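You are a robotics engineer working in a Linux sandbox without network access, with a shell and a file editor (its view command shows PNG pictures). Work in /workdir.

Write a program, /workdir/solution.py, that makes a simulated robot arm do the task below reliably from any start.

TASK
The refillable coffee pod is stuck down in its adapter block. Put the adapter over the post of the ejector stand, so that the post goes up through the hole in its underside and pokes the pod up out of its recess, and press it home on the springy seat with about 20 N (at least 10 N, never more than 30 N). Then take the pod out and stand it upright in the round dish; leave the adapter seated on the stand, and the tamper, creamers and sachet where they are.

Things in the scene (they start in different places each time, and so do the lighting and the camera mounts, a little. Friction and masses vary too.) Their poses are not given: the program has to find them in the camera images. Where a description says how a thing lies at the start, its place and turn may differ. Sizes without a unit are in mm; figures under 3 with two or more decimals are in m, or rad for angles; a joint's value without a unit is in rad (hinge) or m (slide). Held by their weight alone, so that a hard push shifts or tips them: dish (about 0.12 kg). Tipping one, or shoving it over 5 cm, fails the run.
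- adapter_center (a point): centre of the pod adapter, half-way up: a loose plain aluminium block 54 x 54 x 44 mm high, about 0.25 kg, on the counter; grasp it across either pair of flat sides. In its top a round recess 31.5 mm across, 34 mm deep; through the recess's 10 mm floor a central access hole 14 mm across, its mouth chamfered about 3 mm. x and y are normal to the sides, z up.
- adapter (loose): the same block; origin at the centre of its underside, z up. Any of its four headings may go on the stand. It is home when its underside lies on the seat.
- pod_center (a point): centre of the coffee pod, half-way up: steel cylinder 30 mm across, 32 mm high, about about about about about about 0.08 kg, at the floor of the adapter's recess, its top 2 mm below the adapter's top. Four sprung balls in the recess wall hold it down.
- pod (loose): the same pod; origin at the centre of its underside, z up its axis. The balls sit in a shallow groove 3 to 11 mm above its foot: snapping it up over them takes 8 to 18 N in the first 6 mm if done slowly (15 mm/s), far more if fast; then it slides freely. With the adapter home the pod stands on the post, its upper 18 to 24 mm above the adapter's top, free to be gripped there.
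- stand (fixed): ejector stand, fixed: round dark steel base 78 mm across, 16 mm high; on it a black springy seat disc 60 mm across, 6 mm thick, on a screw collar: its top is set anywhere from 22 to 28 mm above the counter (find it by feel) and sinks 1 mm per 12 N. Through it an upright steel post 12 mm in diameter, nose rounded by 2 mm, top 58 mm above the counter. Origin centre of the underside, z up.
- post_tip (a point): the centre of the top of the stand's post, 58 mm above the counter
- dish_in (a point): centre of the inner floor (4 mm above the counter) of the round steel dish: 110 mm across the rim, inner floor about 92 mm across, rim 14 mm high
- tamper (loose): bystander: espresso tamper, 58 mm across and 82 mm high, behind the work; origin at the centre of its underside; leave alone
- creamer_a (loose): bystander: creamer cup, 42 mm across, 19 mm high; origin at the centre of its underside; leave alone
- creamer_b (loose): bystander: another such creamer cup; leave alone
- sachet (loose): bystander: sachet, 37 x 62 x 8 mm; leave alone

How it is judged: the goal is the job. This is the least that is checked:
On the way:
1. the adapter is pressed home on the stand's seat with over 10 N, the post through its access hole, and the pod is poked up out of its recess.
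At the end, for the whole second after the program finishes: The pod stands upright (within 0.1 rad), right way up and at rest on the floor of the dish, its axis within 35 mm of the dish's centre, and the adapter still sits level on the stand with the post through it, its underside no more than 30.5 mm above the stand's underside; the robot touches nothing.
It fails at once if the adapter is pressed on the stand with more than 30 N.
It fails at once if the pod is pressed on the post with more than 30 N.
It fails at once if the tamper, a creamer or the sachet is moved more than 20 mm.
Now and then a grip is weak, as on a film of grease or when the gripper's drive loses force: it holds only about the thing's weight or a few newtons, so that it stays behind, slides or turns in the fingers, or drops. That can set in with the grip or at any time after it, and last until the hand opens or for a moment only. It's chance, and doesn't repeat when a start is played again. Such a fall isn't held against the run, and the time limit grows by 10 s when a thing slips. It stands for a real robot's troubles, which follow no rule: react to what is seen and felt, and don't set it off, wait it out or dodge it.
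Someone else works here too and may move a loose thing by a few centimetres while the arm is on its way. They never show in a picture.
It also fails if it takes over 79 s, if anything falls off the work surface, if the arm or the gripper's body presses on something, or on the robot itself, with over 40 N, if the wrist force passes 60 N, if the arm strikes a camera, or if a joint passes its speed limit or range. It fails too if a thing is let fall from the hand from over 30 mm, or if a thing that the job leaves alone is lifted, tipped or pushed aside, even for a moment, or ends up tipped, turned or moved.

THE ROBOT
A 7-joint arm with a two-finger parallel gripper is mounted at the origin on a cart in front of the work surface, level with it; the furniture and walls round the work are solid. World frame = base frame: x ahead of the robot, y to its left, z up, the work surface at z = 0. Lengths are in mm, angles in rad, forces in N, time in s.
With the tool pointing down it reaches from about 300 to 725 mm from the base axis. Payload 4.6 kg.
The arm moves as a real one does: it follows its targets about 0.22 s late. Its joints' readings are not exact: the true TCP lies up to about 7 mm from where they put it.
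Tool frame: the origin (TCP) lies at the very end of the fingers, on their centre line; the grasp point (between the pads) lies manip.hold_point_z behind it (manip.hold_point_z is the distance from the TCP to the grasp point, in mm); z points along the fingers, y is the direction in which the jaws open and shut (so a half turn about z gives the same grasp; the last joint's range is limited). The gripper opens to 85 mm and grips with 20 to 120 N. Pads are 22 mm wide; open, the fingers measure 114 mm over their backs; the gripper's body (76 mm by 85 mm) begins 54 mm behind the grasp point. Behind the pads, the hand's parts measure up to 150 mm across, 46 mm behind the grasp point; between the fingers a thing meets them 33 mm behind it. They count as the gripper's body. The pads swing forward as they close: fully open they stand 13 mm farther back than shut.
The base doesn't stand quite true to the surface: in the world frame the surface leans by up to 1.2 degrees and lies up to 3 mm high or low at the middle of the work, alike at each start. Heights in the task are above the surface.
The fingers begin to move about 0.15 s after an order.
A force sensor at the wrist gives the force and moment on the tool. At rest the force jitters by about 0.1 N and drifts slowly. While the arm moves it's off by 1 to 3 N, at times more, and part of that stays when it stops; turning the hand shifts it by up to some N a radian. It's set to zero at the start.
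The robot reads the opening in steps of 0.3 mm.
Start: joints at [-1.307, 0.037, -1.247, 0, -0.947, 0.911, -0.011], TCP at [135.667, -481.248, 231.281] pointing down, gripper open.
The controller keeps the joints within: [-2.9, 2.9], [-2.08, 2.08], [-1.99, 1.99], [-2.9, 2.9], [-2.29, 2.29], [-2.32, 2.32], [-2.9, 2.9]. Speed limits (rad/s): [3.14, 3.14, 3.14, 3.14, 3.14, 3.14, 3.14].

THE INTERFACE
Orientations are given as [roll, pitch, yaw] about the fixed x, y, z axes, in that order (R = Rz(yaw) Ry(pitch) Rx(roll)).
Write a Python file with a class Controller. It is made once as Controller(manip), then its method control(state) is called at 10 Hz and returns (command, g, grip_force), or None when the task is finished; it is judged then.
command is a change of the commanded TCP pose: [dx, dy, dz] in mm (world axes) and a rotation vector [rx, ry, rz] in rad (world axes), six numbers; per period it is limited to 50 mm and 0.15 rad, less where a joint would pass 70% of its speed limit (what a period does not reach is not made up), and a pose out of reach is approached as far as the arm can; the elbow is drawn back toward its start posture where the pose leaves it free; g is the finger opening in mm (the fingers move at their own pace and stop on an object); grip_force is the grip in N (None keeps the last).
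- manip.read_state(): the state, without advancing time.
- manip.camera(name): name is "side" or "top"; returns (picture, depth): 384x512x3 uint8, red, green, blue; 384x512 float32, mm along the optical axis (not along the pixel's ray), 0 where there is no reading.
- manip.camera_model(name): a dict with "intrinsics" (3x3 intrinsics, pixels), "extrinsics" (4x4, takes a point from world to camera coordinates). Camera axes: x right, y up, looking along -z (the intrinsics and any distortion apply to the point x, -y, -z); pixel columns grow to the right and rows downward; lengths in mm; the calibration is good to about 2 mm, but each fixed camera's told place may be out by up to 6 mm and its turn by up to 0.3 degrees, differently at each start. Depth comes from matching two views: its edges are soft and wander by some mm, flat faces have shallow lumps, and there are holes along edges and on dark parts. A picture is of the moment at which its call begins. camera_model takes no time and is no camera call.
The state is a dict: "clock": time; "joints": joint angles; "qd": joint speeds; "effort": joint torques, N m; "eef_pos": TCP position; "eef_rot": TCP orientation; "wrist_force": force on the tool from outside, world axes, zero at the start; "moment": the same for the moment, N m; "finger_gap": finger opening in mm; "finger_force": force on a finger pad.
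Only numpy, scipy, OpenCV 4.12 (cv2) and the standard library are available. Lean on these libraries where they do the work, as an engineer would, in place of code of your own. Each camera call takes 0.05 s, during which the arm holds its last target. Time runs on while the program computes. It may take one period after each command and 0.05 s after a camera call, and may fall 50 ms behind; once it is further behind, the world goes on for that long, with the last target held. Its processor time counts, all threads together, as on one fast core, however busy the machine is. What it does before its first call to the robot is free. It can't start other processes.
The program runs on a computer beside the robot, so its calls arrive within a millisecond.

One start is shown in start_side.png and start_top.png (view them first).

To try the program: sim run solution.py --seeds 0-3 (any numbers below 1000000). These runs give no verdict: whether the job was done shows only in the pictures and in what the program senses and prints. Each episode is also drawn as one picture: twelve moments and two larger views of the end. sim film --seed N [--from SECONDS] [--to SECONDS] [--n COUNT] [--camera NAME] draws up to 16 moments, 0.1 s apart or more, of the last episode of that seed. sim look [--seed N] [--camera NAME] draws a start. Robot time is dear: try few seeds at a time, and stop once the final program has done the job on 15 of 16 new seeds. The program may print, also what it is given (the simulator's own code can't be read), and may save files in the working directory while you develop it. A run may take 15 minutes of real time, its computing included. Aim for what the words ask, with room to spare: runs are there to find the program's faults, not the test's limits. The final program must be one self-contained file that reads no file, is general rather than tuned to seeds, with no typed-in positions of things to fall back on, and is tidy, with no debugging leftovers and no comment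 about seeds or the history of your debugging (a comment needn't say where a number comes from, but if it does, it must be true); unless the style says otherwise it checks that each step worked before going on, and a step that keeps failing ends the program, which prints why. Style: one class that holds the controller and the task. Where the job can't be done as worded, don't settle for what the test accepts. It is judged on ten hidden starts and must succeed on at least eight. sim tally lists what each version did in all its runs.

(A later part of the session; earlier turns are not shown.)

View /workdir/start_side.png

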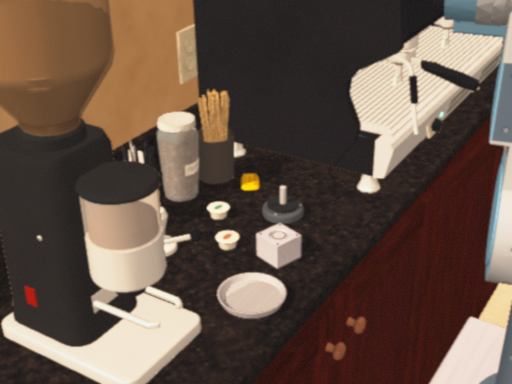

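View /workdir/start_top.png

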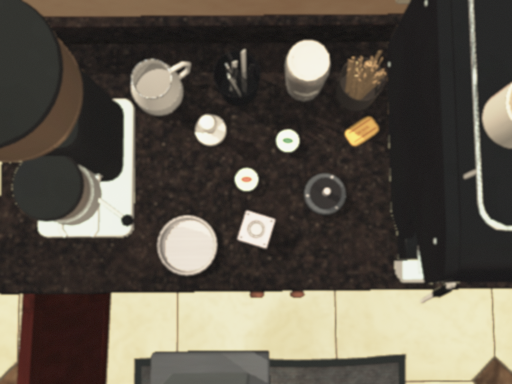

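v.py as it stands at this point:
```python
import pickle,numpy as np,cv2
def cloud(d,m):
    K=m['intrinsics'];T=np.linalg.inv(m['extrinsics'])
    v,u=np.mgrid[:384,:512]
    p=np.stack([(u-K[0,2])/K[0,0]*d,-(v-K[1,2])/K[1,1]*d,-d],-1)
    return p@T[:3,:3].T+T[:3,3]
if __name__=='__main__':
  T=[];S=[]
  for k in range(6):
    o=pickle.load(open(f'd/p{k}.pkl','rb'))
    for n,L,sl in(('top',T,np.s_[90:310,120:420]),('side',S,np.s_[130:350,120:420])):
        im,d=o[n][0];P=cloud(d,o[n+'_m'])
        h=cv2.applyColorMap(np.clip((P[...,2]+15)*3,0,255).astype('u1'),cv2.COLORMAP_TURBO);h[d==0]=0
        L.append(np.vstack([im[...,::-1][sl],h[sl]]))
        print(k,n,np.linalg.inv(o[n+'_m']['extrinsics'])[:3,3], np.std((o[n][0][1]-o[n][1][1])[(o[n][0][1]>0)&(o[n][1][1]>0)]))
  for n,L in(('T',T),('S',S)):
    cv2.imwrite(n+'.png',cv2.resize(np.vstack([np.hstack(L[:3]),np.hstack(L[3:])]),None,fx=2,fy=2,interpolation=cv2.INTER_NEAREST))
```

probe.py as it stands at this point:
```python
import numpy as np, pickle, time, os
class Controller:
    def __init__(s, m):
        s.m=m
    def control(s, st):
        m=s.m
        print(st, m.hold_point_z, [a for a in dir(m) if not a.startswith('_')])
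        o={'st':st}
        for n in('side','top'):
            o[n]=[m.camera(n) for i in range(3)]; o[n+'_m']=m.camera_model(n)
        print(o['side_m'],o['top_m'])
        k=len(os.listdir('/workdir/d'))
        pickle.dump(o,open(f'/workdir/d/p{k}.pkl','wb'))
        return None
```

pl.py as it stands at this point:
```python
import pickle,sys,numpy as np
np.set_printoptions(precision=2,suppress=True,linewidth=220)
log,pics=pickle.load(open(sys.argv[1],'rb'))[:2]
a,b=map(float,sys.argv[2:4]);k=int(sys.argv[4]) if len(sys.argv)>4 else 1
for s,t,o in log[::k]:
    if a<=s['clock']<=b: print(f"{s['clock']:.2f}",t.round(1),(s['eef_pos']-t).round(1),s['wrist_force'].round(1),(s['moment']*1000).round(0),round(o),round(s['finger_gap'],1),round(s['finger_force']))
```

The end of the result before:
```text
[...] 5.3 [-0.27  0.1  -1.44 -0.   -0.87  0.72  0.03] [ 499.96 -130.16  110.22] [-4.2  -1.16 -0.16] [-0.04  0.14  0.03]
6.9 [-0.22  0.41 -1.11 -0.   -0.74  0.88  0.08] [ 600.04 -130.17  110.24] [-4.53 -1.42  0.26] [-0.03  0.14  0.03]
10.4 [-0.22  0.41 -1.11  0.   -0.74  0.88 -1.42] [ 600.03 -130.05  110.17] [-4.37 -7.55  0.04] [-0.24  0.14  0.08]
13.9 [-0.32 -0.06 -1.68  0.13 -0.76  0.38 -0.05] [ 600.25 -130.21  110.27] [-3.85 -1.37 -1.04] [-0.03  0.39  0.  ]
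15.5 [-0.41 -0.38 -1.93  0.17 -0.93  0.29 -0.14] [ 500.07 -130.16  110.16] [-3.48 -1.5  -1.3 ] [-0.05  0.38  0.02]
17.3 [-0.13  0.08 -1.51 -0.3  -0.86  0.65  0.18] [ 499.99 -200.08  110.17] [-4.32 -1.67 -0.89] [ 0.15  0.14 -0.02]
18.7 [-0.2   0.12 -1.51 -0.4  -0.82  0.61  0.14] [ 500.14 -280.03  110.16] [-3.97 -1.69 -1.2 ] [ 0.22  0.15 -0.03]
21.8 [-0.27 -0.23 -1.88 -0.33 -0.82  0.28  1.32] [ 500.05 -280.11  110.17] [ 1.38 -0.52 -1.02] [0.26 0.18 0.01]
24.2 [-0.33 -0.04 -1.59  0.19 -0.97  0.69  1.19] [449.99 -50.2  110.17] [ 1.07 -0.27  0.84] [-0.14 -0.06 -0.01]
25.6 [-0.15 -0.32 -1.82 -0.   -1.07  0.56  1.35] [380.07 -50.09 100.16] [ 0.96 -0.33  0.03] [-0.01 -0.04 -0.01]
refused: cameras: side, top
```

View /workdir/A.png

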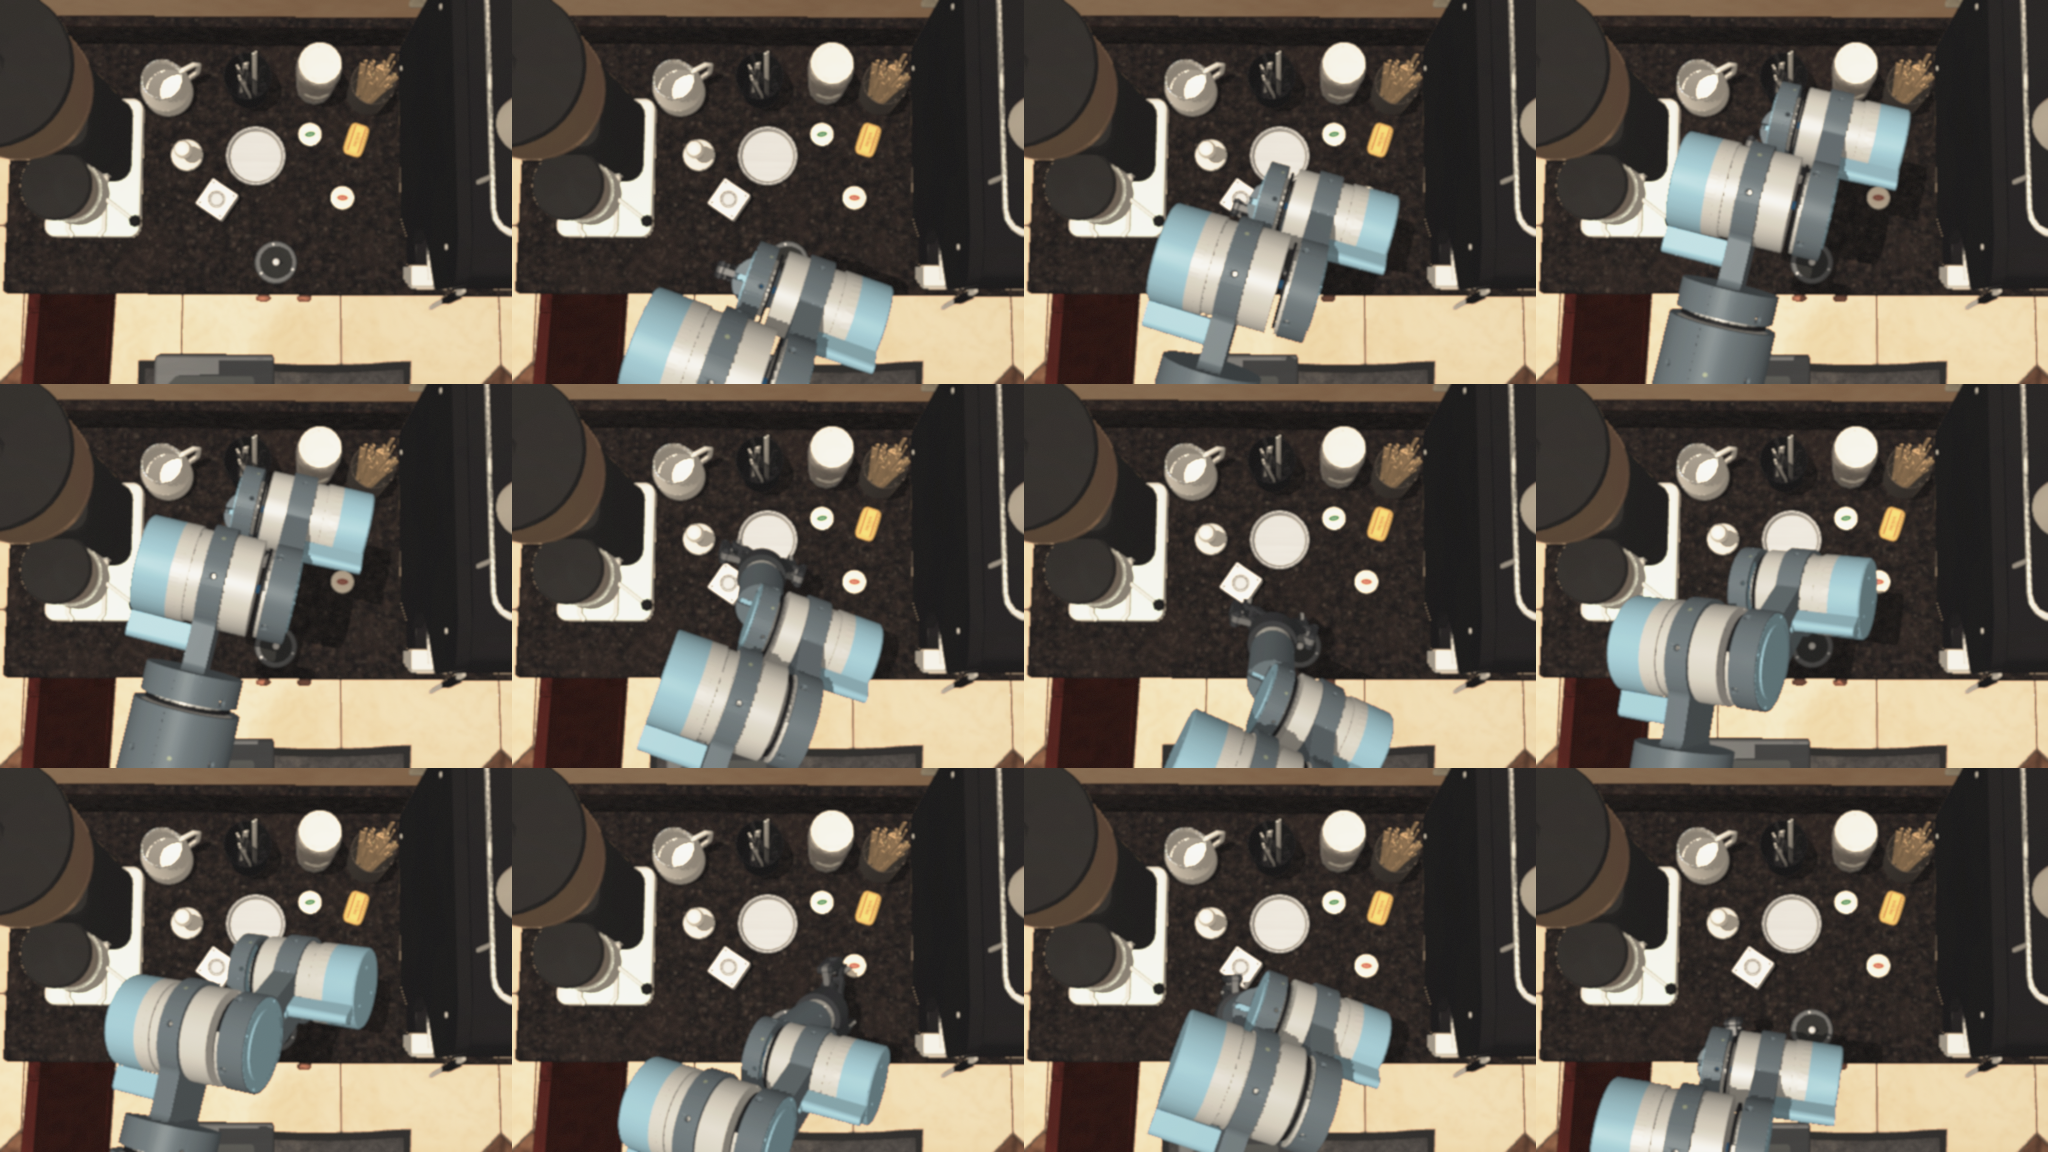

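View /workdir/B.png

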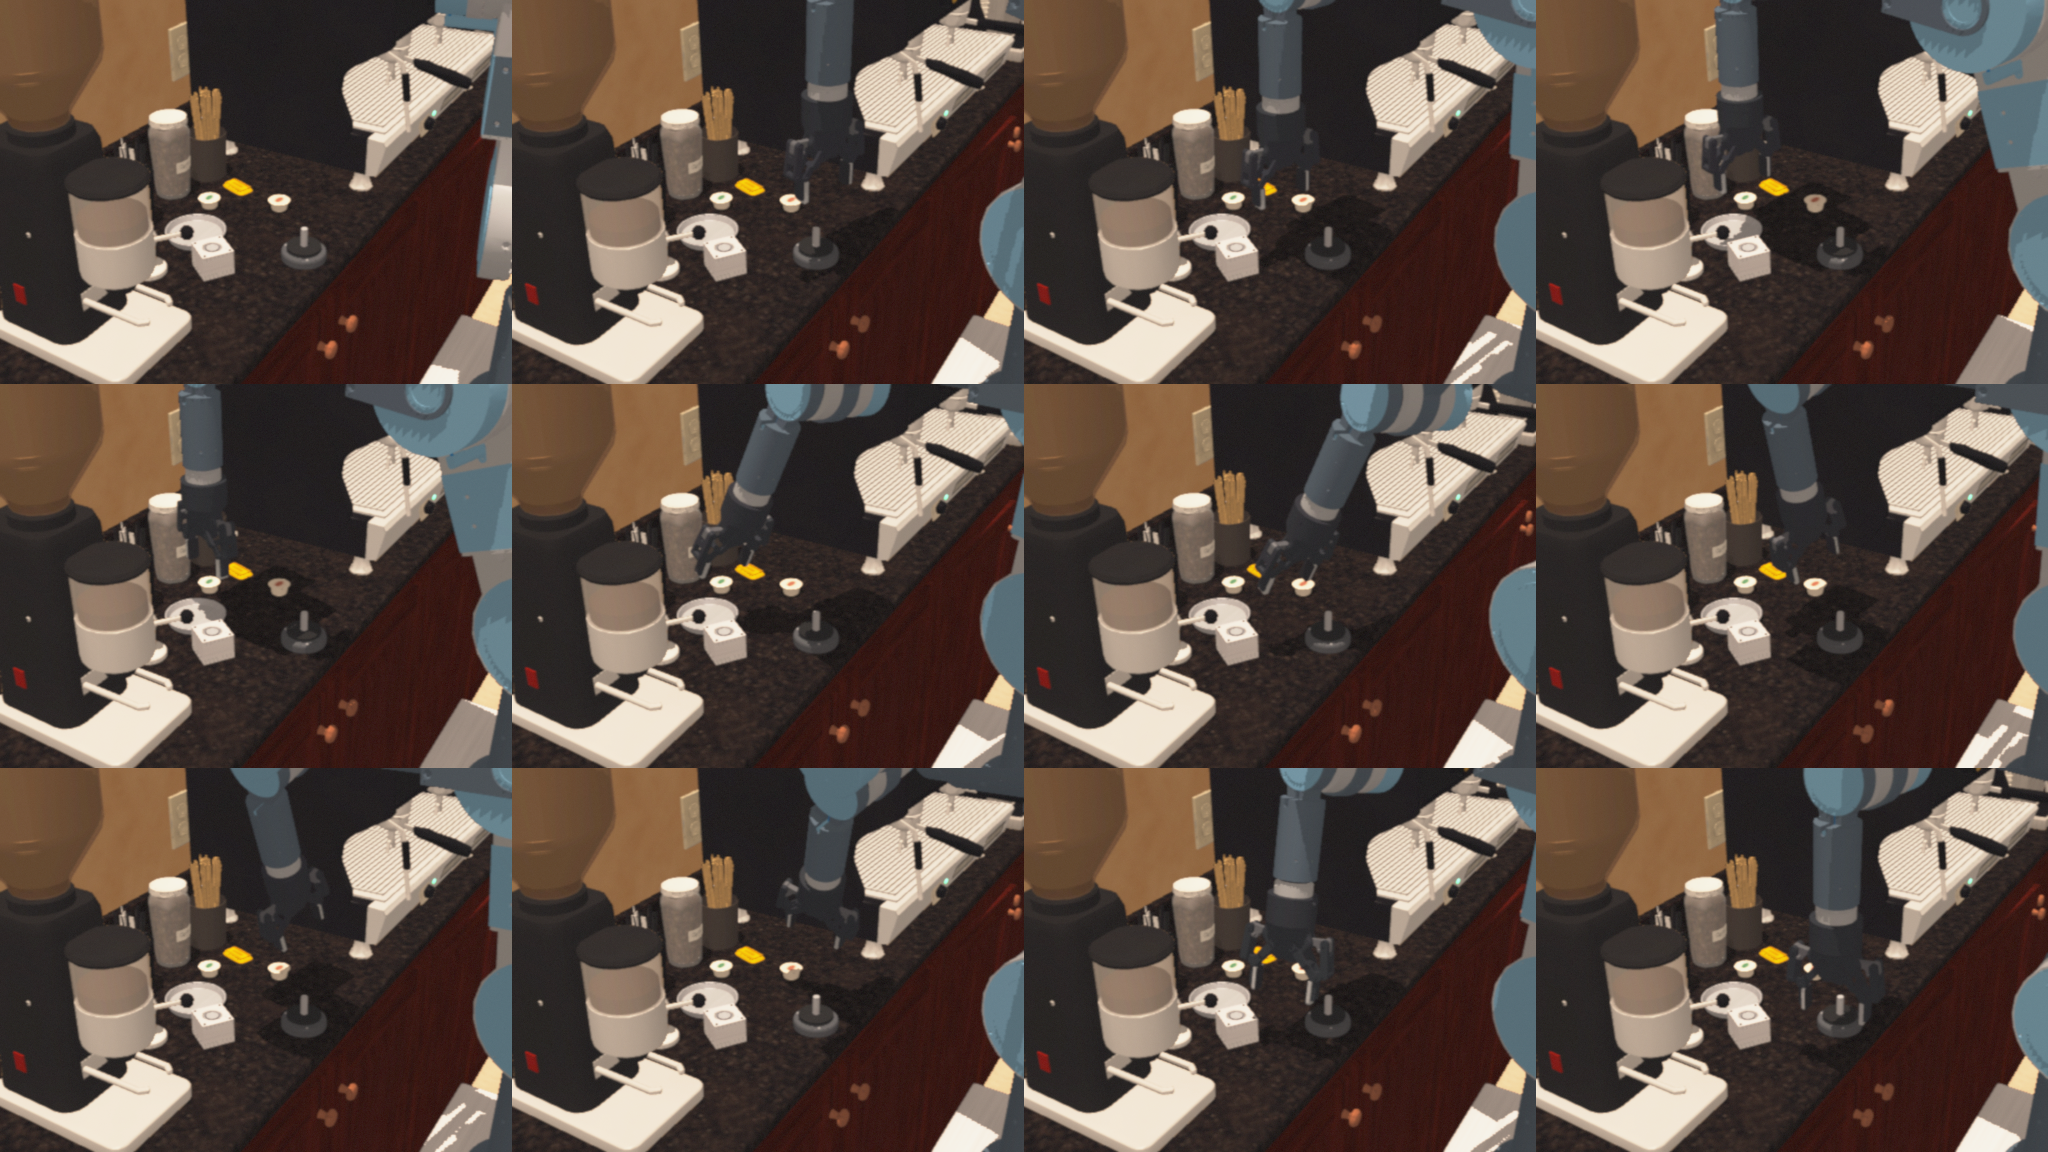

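```bash
cd /workdir; cat > kin.py <<'E'
import pickle,numpy as np,cv2
from scipy.spatial.transform import Rotation as R
from scipy.optimize import least_squares
from v import cloud
np.set_printoptions(precision=2,suppress=True,linewidth=200)
log,pics=pickle.load(open('d/ex2.pkl','rb'))
Q=np.array([s['joints'] for s,_,_ in log]);P=np.array([s['eef_pos'] for s,_,_ in log]);E=R.from_euler('xyz',[s['eef_rot'] for s,_,_ in log])
import itertools
ax='zyyzyyz'
def rots(q,sg):
    r=R.identity(len(q));o=[]
    for i in range(7): r=r*R.from_euler(ax[i],sg[i]*q[:,i:i+1]);o.append(r)
    return o
best=[]
for sg in itertools.product([1,-1],repeat=7):
    d=rots(Q,sg)[-1].inv()*E
    best.append(((d*d[0].inv()).magnitude().max(),sg,d[0].as_euler('xyz')))
best.sort(key=lambda a:a[0]);print(best[:2]);sg=best[0][1]
o=rots(Q,sg)
A=np.concatenate([np.tile(np.array([[0],[0],[1.]]),(len(Q),1,1))]+[r.as_matrix() for r in o],2).reshape(-1,22)
x=np.linalg.lstsq(A,P.ravel(),rcond=1e-5)[0];print(x[0],x[1:].reshape(7,3),abs(A@x-P.ravel()).max())
L=x[1:].reshape(7,3)
img=np.zeros((1000,1500,3),'u1')
for t,s,p in pics[1:]:
    o=[r.as_matrix()[0] for r in rots(s['joints'][None],sg)]
    for n in('top','side'):
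        (im,d),m=p[n];W=cloud(d,m);d0=pics[0][2][n][0][1]
        k=(d>0)&((d<d0-60)|(d0==0))&(W[...,2]>100)
        k=cv2.erode(k.astype('u1'),np.ones((3,3)))>0
        W=W[k];c=im[k][:,::-1]
        w6=s['eef_pos']-o[6]@L[6]-o[5]@L[5]; w5=w6-o[4]@L[4]
        for row,(org,Rm) in enumerate([(w6,o[4]),(w5,o[3])]):
            q=(W-org)@Rm
            for col,(a,b) in enumerate([(1,2),(1,0),(0,2)]):
                u=(q[:,a]+250).astype(int);v=(250-q[:,b]).astype(int);g=(u>=0)&(u<500)&(v>=0)&(v<500)
                img[v[g]+500*row,u[g]+500*col]=c[g]
    print(w6,w5)
img[::50]=60;img[:,::50]=60;img[250::500]=(0,0,200);img[:,250::500]=(0,0,200)
cv2.imwrite('K.png',img)
E
python3 kin.py; sed -i "s/k=len.*/k=int(abs(o['top_m']['extrinsics'][2,3])*1000)/; /print/d" probe.py; sim run probe.py --seeds 6-25 | tail -1
```

View /workdir/K.png

```text
[(np.float64(1.1906271900237645e-15), (1, 1, -1, 1, -1, 1, 1), array([ 0.  ,  0.  , -3.14])), (np.float64(0.6901928341284913), (1, -1, 1, -1, -1, 1, -1), array([ 3.13, -0.57,  0.  ]))]
147.64499999999964 [[  0.     4.28 147.65]
 [  0.     4.28 277.35]
 [  0.     4.28 197.93]
 [  0.    -2.4  197.93]
 [ -0.    -2.4  139.3 ]
 [  0.    -2.4  183.89]
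 [  0.    -0.   183.89]] 6.394884621840902e-13
[ 400.6  -127.83  517.96] [318.55 -97.38 626.37]
[ 500.43 -127.76  477.99] [ 411.98 -101.21  582.31]
[ 600.36 -127.74  478.01] [ 496.3  -101.7   566.91]
[ 600.48 -127.85  477.94] [ 496.7 -101.9  567.2]
[ 457.41 -127.81  449.17] [ 363.35 -107.99  550.02]
[ 357.65 -127.9   449.24] [ 273.47 -108.67  558.57]
[500.07 -89.13 460.82] [417.01 -44.49 563.37]
[ 500.26 -134.6   447.96] [421.8  -76.01 547.06]
[ 394.81 -136.71  432.07] [320.85 -78.93 535.04]
[ 450.75 -120.8   471.11] [ 366.92 -112.81  582.11]
[380.44 -47.65 467.93] [307.12 -34.46 585.67]
20 run
```

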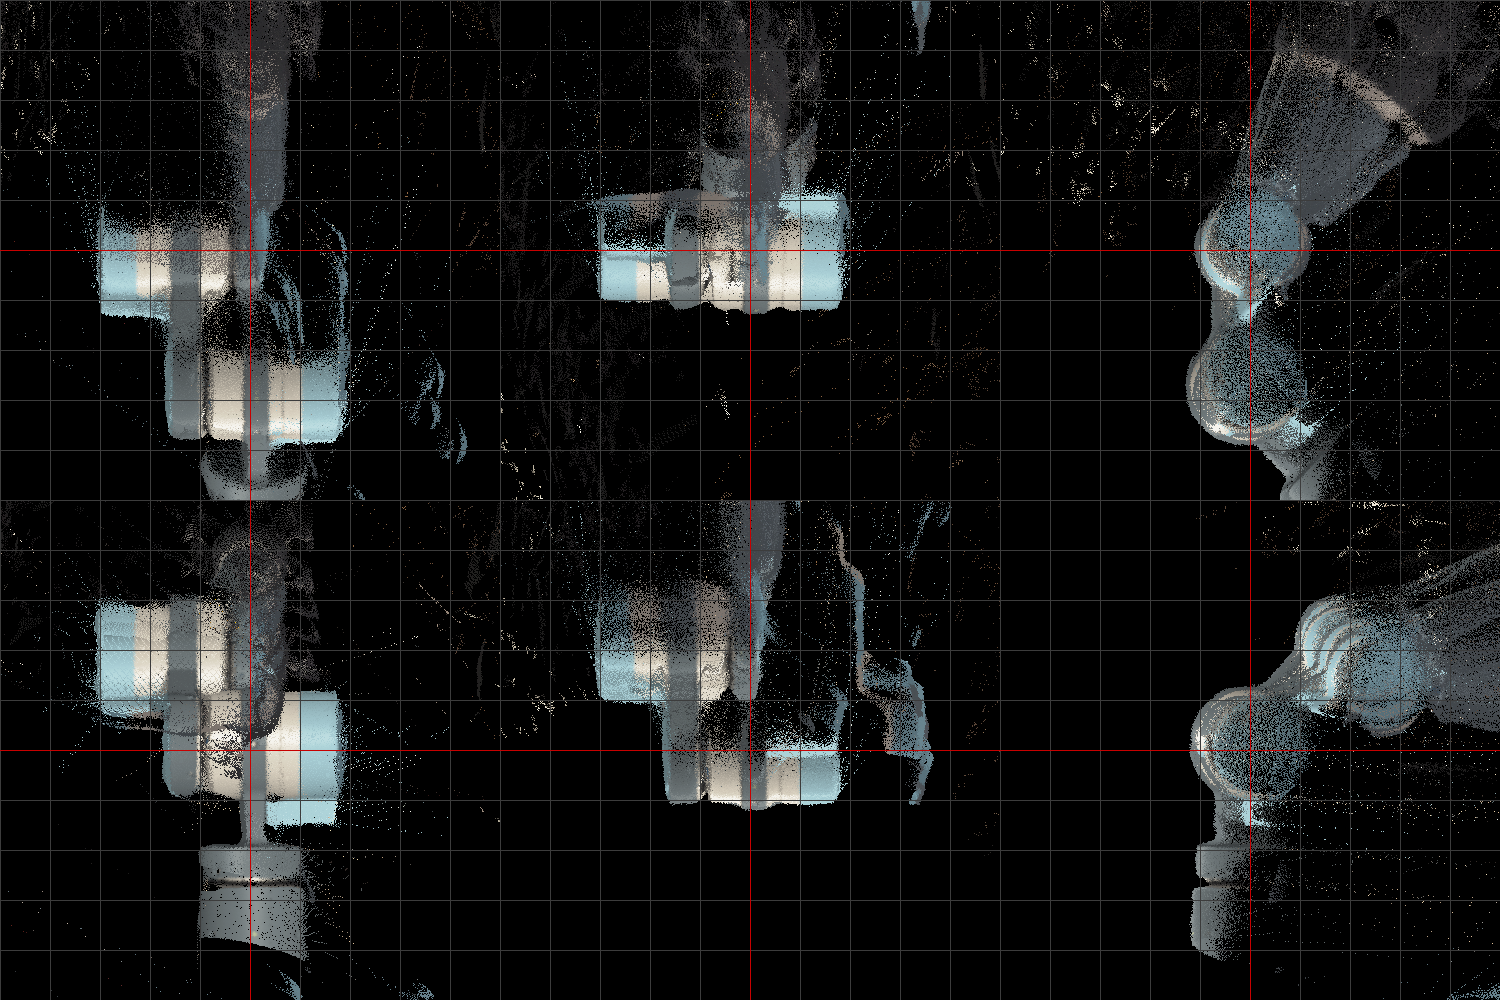

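```bash
cd /workdir; cat > lay.py <<'E'
import pickle,glob,numpy as np,cv2
from v import cloud
import matplotlib; 
E
python3 -c "import matplotlib" ; cat > lay.py <<'E'
import pickle,glob,numpy as np,cv2
from v import cloud
exec(open('v2.py').read().split('R=[]')[0])
R=[];img=np.zeros((900,1800,3),'u1')
for f in sorted(glob.glob('d/p*.pkl')):
    o=pickle.load(open(f,'rb'))
    im,d=o['top'][0];m=o['top_m'];c=plane(cloud(d,m),d)
    r=rect(im[...,::-1].copy(),m,c,30,350,-420,215,275,2)
    r[10::50,::3]=(0,150,0);r[::3,25::50]=(0,150,0);R.append(r)
    if len(R)<2:
     for n in('top','side'):
      for im,d in o[n]:
        W=cloud(d,o[n+'_m']);k=(d>0)&(W[...,2]>40);W=W[k]
        i=np.argsort(W[:,2]);W=W[i]
        col=cv2.applyColorMap(np.clip(W[:,2]/2.3,0,255).astype('u1')[:,None],cv2.COLORMAP_TURBO)[:,0]
        u=(300-W[:,1]).astype(int);v=(1000-W[:,0]).astype(int);g=(u>=0)&(u<900)&(v>=0)&(v<900);img[v[g],u[g]]=col[g]
        v=(700-W[:,2]).astype(int);g=(u>=0)&(u<900)&(v>=0)&(v<900)&(W[:,0]>330)&(W[:,0]<720)
        col=cv2.applyColorMap(np.clip((W[:,0]-330)/1.5,0,255).astype('u1')[:,None],cv2.COLORMAP_TURBO)[:,0];img[v[g],900+u[g]]=col[g]
img[::100]=90;img[:,::100]=90
cv2.imwrite('O.png',img)
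R+=[R[0]*0]*(27-len(R))
cv2.imwrite('R.png',np.vstack([np.hstack(R[i:i+9]) for i in(0,9,18)]))
E
python3 lay.py
```

View /workdir/R.png

View /workdir/O.png

```text
Traceback (most recent call last):
  File "<string>", line 1, in <module>
    import matplotlib
ModuleNotFoundError: No module named 'matplotlib'
```

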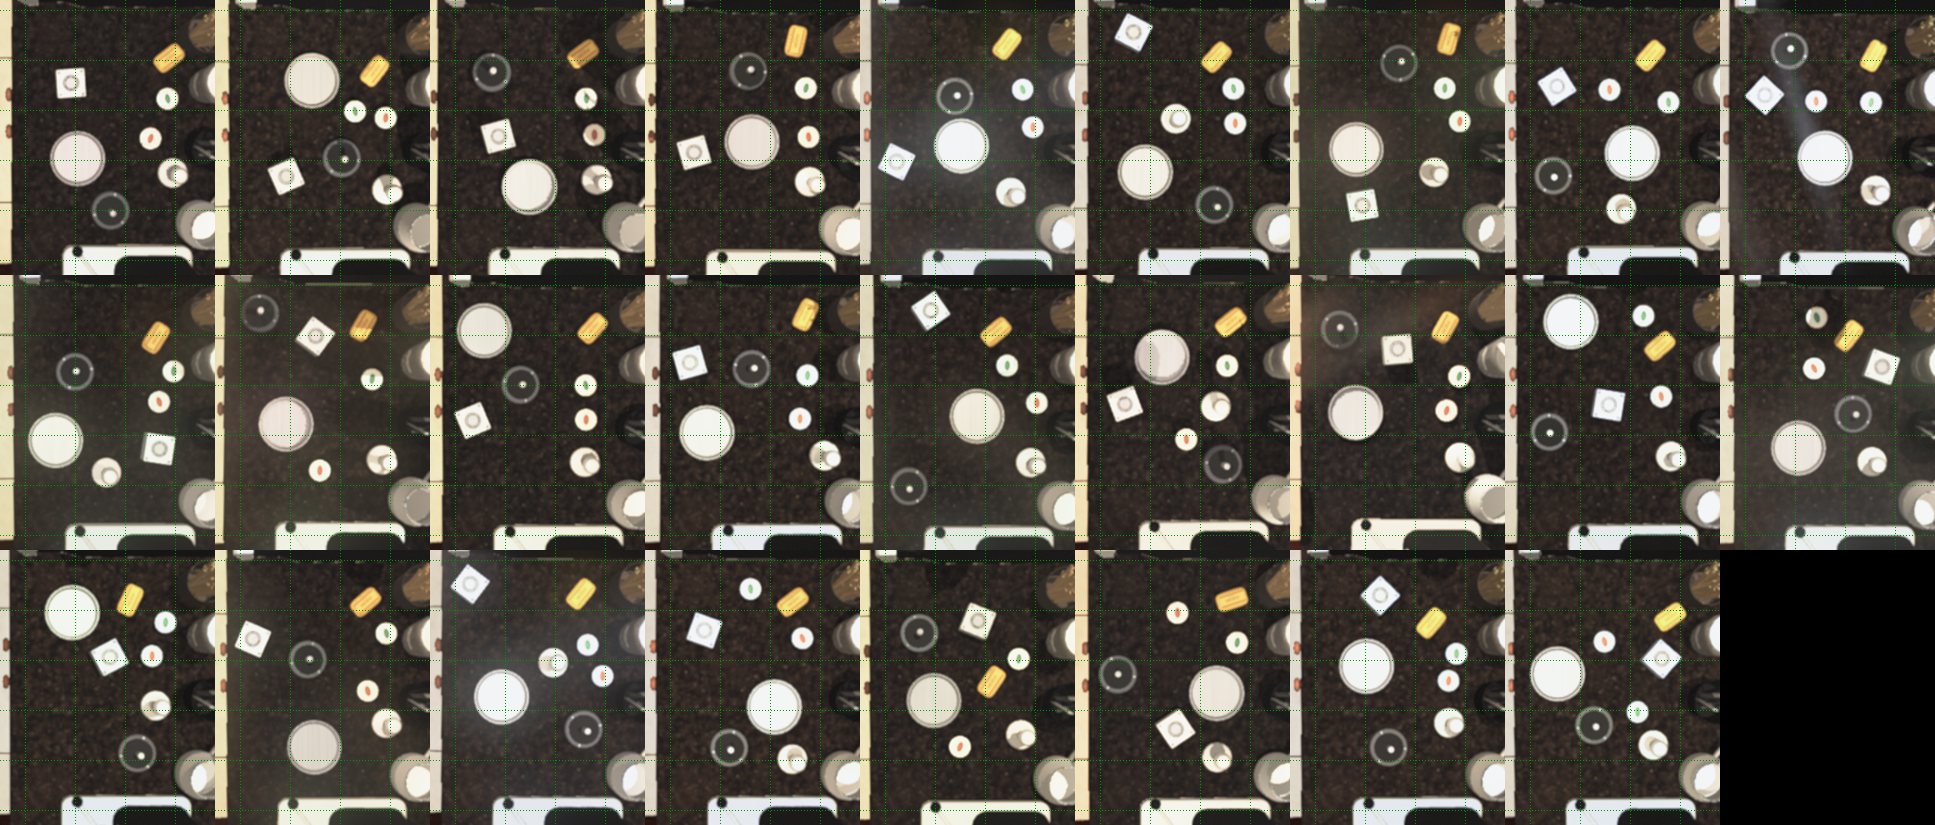

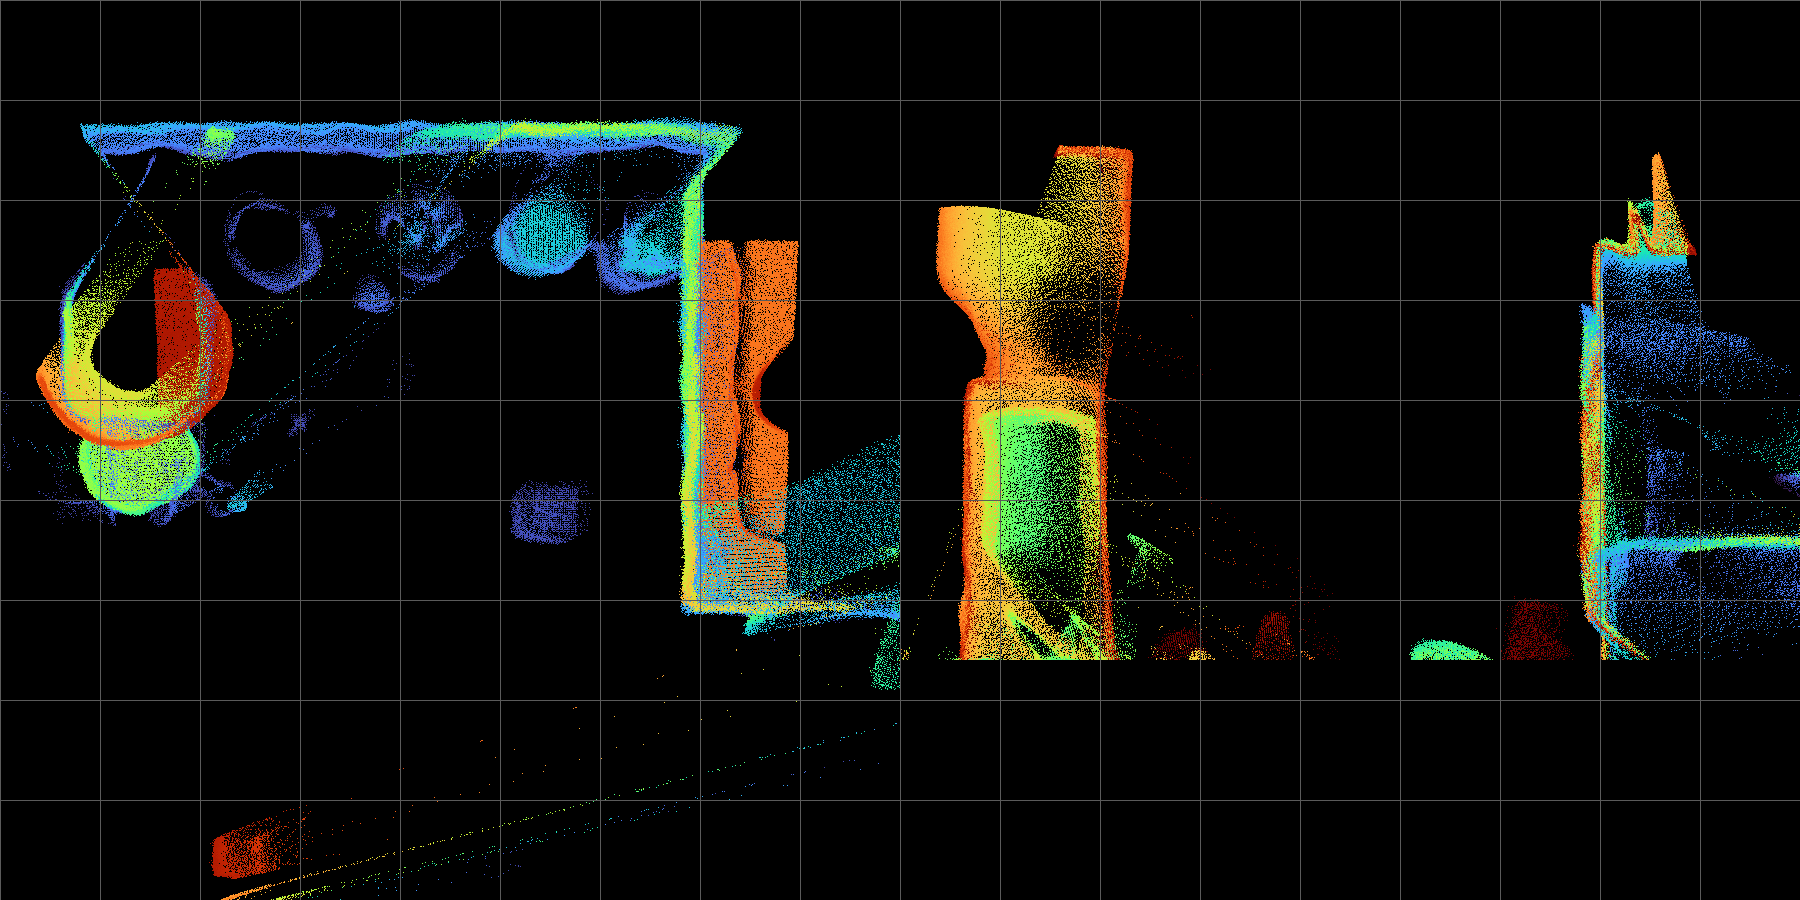

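```bash
cd /workdir; cat > ik.py <<'E'
import pickle,numpy as np,time
from scipy.spatial.transform import Rotation
np.set_printoptions(precision=3,suppress=True,linewidth=200)
AXES=np.array([[0,0,1],[0,1,0],[0,-1,0],[0,0,1],[0,-1,0],[0,1,0],[0,0,1.]])
LINKS=np.array([[0,0,295.3],[0,12.84,277.35],[0,0,197.93],[0,0,197.93],[0,-7.2,139.3],[0,0,183.89],[0,0,183.89]])
def fk(q):
    r=np.tile(np.eye(3),(len(q),1,1));p=np.zeros((len(q),3));Rs=[];Ps=[]
    for i in range(7):
        r=r@Rotation.from_rotvec(q[:,i,None]*AXES[i]).as_matrix();Rs.append(r);Ps.append(p);p=p+r@LINKS[i]
    return np.stack(Rs,1),np.stack(Ps,1),p,r*[-1,-1,1]
def ik(p,R,q0,n=12):
    q=np.tile(q0,(len(p),1));q[:,0]=np.arctan2(p[:,1],p[:,0]);q[:,6]=(q[:,0]-np.arctan2(R[:,1,0],R[:,0,0])+np.pi)%(2*np.pi)-np.pi
    for _ in range(n):
        Rs,Ps,t,r=fk(q);a=np.einsum('nijk,ik->nij',Rs,AXES)
        J=np.concatenate([np.cross(a,t[:,None]-Ps)/400,a],2).transpose(0,2,1)
        e=np.c_[(p-t)/400,Rotation.from_matrix(R@r.transpose(0,2,1)).as_rotvec()]
        h=q0-q
        dq=h+(J.transpose(0,2,1)@np.linalg.solve(J@J.transpose(0,2,1)+1e-6*np.eye(6),e[...,None]-J@h[...,None]))[...,0]
        q=q+np.clip(dq,-.5,.5)
    return q
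log,pics=pickle.load(open('d/ex2.pkl','rb'))
Q=np.array([s['joints'] for _,s,_ in pics]);P=np.array([s['eef_pos'] for _,s,_ in pics]);E=Rotation.from_euler('xyz',[s['eef_rot'] for _,s,_ in pics]).as_matrix()
print(abs(fk(Q)[2]-P).max());print(ik(P,E,Q[0],6)-Q)
def pose(psi,th): return Rotation.from_euler('xyz',[np.pi,th,psi]).as_matrix()
for p,psi,th in[([310,-330,170],1.2,.7),([310,-330,170],1.2,.8),([520,-230,130],1.57,.75),([520,-230,130],2.0,.75)]:
    R=pose(psi,th)[None];q=ik(np.array([p],float),R,Q[0]);print(q,fk(q)[1][0,4:6],R[0,:,2])
E
python3 ik.py
cat base.py > ex3.py; cat >> ex3.py <<'E'
import pickle
class Controller(Base):
    def mv(s,p,psi,th):
        p0,r0=s.target.copy(),s.trot; p=np.array(p,float)
        r=Rotation.from_euler('xyz',[np.pi,th,psi])
        w=(r*r0.inv()).as_rotvec()
        n=int(max(np.linalg.norm(p-p0)/250*15,np.linalg.norm(w)/.06,3))+1
        for i in range(1,n+1):
            t=i/n;q=t*t*(3-2*t)
            yield from s.step(p0+(p-p0)*q,Rotation.from_rotvec(w*q)*r0)
        yield from s.wait(8)
    def two(s):
        s.snap('');s.opening=85-s.opening;yield from s.wait(12);s.snap('')
        pickle.dump((s.log,s.pics),open('/workdir/d/ex3.pkl','wb'))
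    def run(s):
        s.snap('start');s.opening=0
        yield from s.mv([310,-330,200],1.2-np.pi,-.4)
        yield from s.mv([310,-330,170],1.2-np.pi,-.8); yield from s.two()
        yield from s.mv([520,-230,130],2.0-np.pi,-.75); yield from s.two()
        yield from s.mv([540,-55,75],-.1,-.3)
        s.opening=40;yield from s.wait(10)
        f0=s.force.copy()
        while s.force[2]-f0[2]<2 and s.target[2]>25: yield from s.step(s.target-[0,0,.8])
        yield from s.wait(8);s.snap('')
        for i in range(12): yield from s.step(s.target+[0,0,.4])
        yield from s.wait(4)
        pickle.dump((s.log,s.pics),open('/workdir/d/ex3.pkl','wb'))
E
```

```text
0.003904555818735389
[[-0.     0.     0.     0.     0.     0.     0.   ]
 [-0.    -0.001 -0.002  0.     0.003  0.003  0.   ]
 [-0.     0.001  0.001  0.    -0.002 -0.002  0.   ]
 [-0.     0.002  0.003  0.    -0.006 -0.004  0.   ]
 [ 0.     0.     0.001 -0.    -0.001 -0.001  0.   ]
 [-0.     0.002  0.003  0.    -0.006 -0.005  0.   ]
 [ 0.    -0.005 -0.006 -0.     0.012  0.011  0.   ]
 [-0.002 -0.012 -0.019 -0.     0.039  0.031  0.   ]
 [-0.003 -0.014 -0.022 -0.     0.046  0.037  0.   ]
 [-0.007 -0.029 -0.041  0.001  0.091  0.077 -0.003]
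 [-0.     0.005  0.007  0.    -0.015 -0.012  0.   ]
 [-0.    -0.002 -0.003  0.     0.006  0.005  0.   ]]
[[-0.103 -0.204 -1.833 -0.677 -1.034  0.663 -1.328]] [[ 338.513  -22.21   544.062]
 [ 395.855 -109.172  451.294]] [-0.233 -0.6   -0.765]
[[-0.024 -0.16  -1.862 -0.751 -1.039  0.684 -1.232]] [[348.404   4.478 517.55 ]
 [405.602 -84.101 426.235]] [-0.26  -0.669 -0.697]
[[ 0.151  0.168 -1.615 -0.741 -0.767  0.75  -1.316]] [[426.517  77.797 485.234]
 [520.2    20.693 399.1  ]] [-0.001 -0.682 -0.732]
[[ 0.145 -0.206 -1.985 -0.769 -0.806  0.42  -1.634]] [[325.19   60.561 484.828]
 [415.676  -2.045 399.1  ]] [ 0.284 -0.62  -0.732]
```

```bash
cd /workdir; sed -i 's/2.0-np.pi,-.75/1.75-np.pi,-.7/' ex3.py; sim run ex3.py --seeds 0;  python3 pl.py d/ex3.pkl 15.5 30;python3 - <<'E'
import pickle,numpy as np,cv2
log,pics=pickle.load(open('d/ex3.pkl','rb'))
rows=[]
for n in('top','side'):
  L=[]
  for t,s,p in pics[1:]:
    (im,d),m=p[n];c=m['extrinsics']@np.r_[s['eef_pos'],1];u=m['intrinsics']@(c[:3]*[1,-1,-1]);u=u[:2]/u[2]
    a=cv2.getRectSubPix(im[...,::-1].copy(),(100,100),tuple(u));a=cv2.resize(a,None,fx=4,fy=4,interpolation=cv2.INTER_CUBIC);cv2.circle(a,(200,200),2,(0,0,255),-1);L.append(a)
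  rows.append(np.hstack(L))
cv2.imwrite('A.png',np.vstack(rows))
E
```

View /workdir/A.png

```text
seed 0: ran (20.2 s)
  peaks (forces smoothed over 0.04 s; joint_speed as a share of its limit): {'wrist_N': 16.45, 'joint_speed': 0.52}
seed 0 drawn, picture: /workdir/pics/film_29_0.png
1 run
15.50 [540. -55.  55.] [ 0.  -0.1  1.9] [-4.3 -2.3 -1. ] [-50. 349.  10.] 40 40.0 0
15.60 [540.  -55.   54.2] [ 0.  -0.1  1.9] [-4.3 -2.5 -0.9] [-60. 354.  15.] 40 40.0 0
15.70 [540.  -55.   53.4] [ 0.  -0.1  1.9] [-4.4 -2.  -1. ] [-38. 332.   6.] 40 40.0 0
15.80 [540.  -55.   52.6] [ 0.  -0.1  1.9] [-4.4 -1.9 -1.1] [-44. 335.  -0.] 40 40.0 0
15.90 [540.  -55.   51.8] [ 0.  -0.1  1.9] [-4.2 -2.  -1.2] [-39. 365.  12.] 40 40.0 0
16.00 [540. -55.  51.] [ 0.  -0.1  1.9] [-4.3 -1.9 -0.9] [-41. 349.  12.] 40 40.0 0
16.10 [540.  -55.   50.2] [ 0.  -0.1  1.9] [-4.  -1.9 -0.9] [-45. 357.   8.] 40 40.0 0
16.20 [540.  -55.   49.4] [ 0.  -0.1  1.9] [-4.4 -2.2 -1.3] [-53. 358.   9.] 40 40.0 0
16.30 [540.  -55.   48.6] [ 0.  -0.1  1.9] [-4.3 -2.2 -1.2] [-42. 343.  15.] 40 40.0 0
16.40 [540.  -55.   47.8] [ 0.1 -0.2  2. ] [-6.1 -2.2  3.2] [-158.  413.  -31.] 40 40.0 2
16.50 [540.  -55.   47.8] [ 0.5 -0.2  1.7] [-7.5 -2.3  9.7] [-410.  453.  -85.] 40 40.0 5
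16.60 [540.  -55.   47.8] [ 0.9 -0.3  1.6] [-8.1 -2.6 12.7] [-495.  433. -107.] 40 40.0 7
16.70 [540.  -55.   47.8] [ 1.  -0.3  1.6] [-8.4 -2.4 13.8] [-549.  426. -119.] 40 40.0 7
16.80 [540.  -55.   47.8] [ 1.1 -0.3  1.5] [-8.4 -2.4 14.5] [-552.  432. -119.] 40 40.0 8
16.90 [540.  -55.   47.8] [ 1.1 -0.3  1.5] [-8.5 -1.9 14.6] [-504.  424. -118.] 40 40.0 8
17.00 [540.  -55.   47.8] [ 1.1 -0.3  1.5] [-8.7 -2.  14.8] [-467.  433. -103.] 40 40.0 8
17.10 [540.  -55.   47.8] [ 1.1 -0.3  1.5] [-8.6 -1.8 14.8] [-477.  445. -111.] 40 40.0 8
17.20 [540.  -55.   47.8] [ 1.1 -0.3  1.5] [-8.7 -2.2 14.9] [-485.  444. -101.] 40 40.0 8
17.40 [540.  -55.   48.2] [ 1.1 -0.3  1.1] [-9.  -2.1 14.9] [-490.  450. -118.] 40 40.0 8
17.50 [540.  -55.   48.6] [ 1.1 -0.3  0.7] [-8.9 -2.1 14.8] [-478.  453. -114.] 40 40.0 8
17.60 [540. -55.  49.] [ 1.1 -0.3  0.3] [-8.7 -2.2 14.7] [-482.  446. -104.] 40 40.0 8
17.70 [540.  -55.   49.4] [ 1.1 -0.3 -0.1] [-8.6 -2.  14.7] [-481.  436. -102.] 40 40.0 8
17.80 [540.  -55.   49.8] [ 1.2 -0.3 -0.4] [-8.7 -1.6 12.9] [-410.  541. -111.] 40 40.0 7
17.90 [540.  -55.   50.2] [ 1.1 -0.3 -0.7] [-6.9 -1.8 10. ] [-346.  322.  -58.] 40 40.0 6
18.00 [540.  -55.   50.6] [ 1.  -0.3 -1. ] [-4.9 -1.8  6. ] [-246.  155.   -7.] 40 40.0 4
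18.10 [540. -55.  51.] [ 0.9 -0.3 -1.2] [-3.3 -2.2  2.4] [-167.    0.   21.] 40 40.0 2
18.20 [540.  -55.   51.4] [ 0.3 -0.2 -1.4] [-3.5 -2.  -0.5] [-59. 112.  33.] 40 40.0 0
18.30 [540.  -55.   51.8] [-0.3 -0.1 -1.5] [-4.1 -2.1 -1.1] [-43. 356.  10.] 40 40.0 0
18.40 [540.  -55.   52.2] [-0.2 -0.1 -1.2] [-4.2 -2.  -1.2] [-52. 355.   0.] 40 40.0 0
18.50 [540.  -55.   52.6] [-0.1 -0.2 -1. ] [-4.5 -2.3 -1.1] [-57. 356.   2.] 40 40.0 0
18.60 [540.  -55.   52.6] [-0.  -0.2 -0.5] [-4.7 -1.9 -0.9] [-36. 349.   7.] 40 40.0 0
18.70 [540.  -55.   52.6] [ 0.  -0.2 -0.1] [-4.2 -2.1 -1.2] [-53. 348.  23.] 40 40.0 0
18.80 [540.  -55.   52.6] [ 0.  -0.2  0. ] [-4.4 -2.  -1.5] [-49. 352.  17.] 40 40.0 0
18.90 [540.  -55.   52.6] [ 0.  -0.2  0.1] [-4.4 -2.  -1.3] [-50. 342.  12.] 40 40.0 0
```

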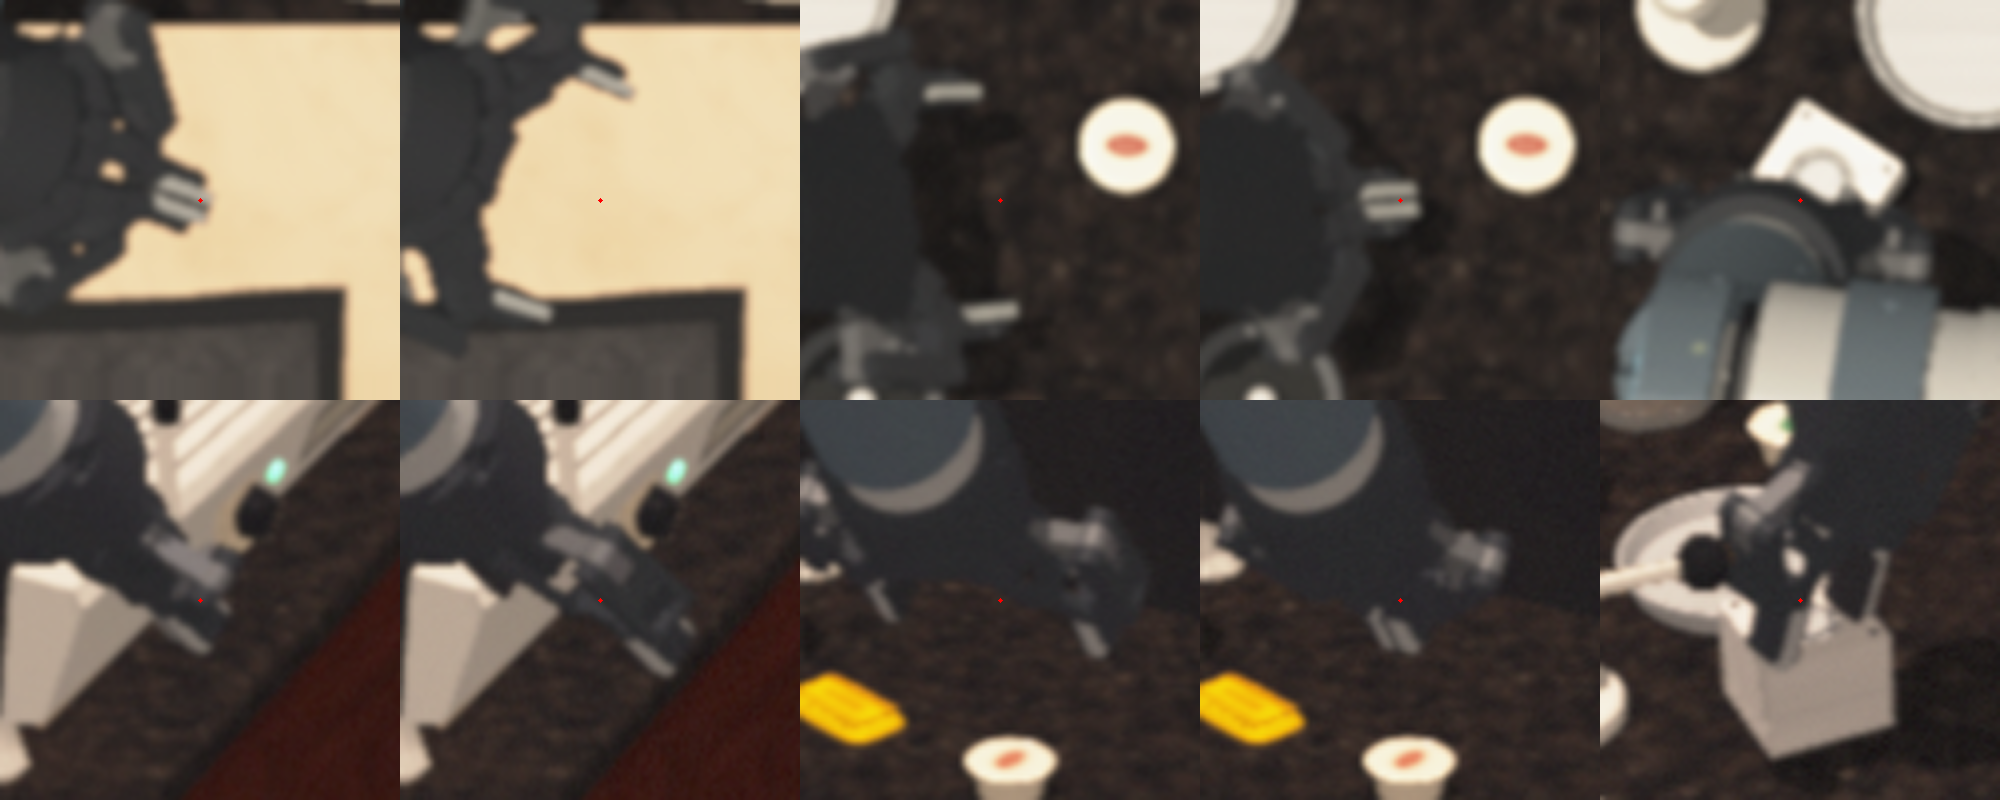

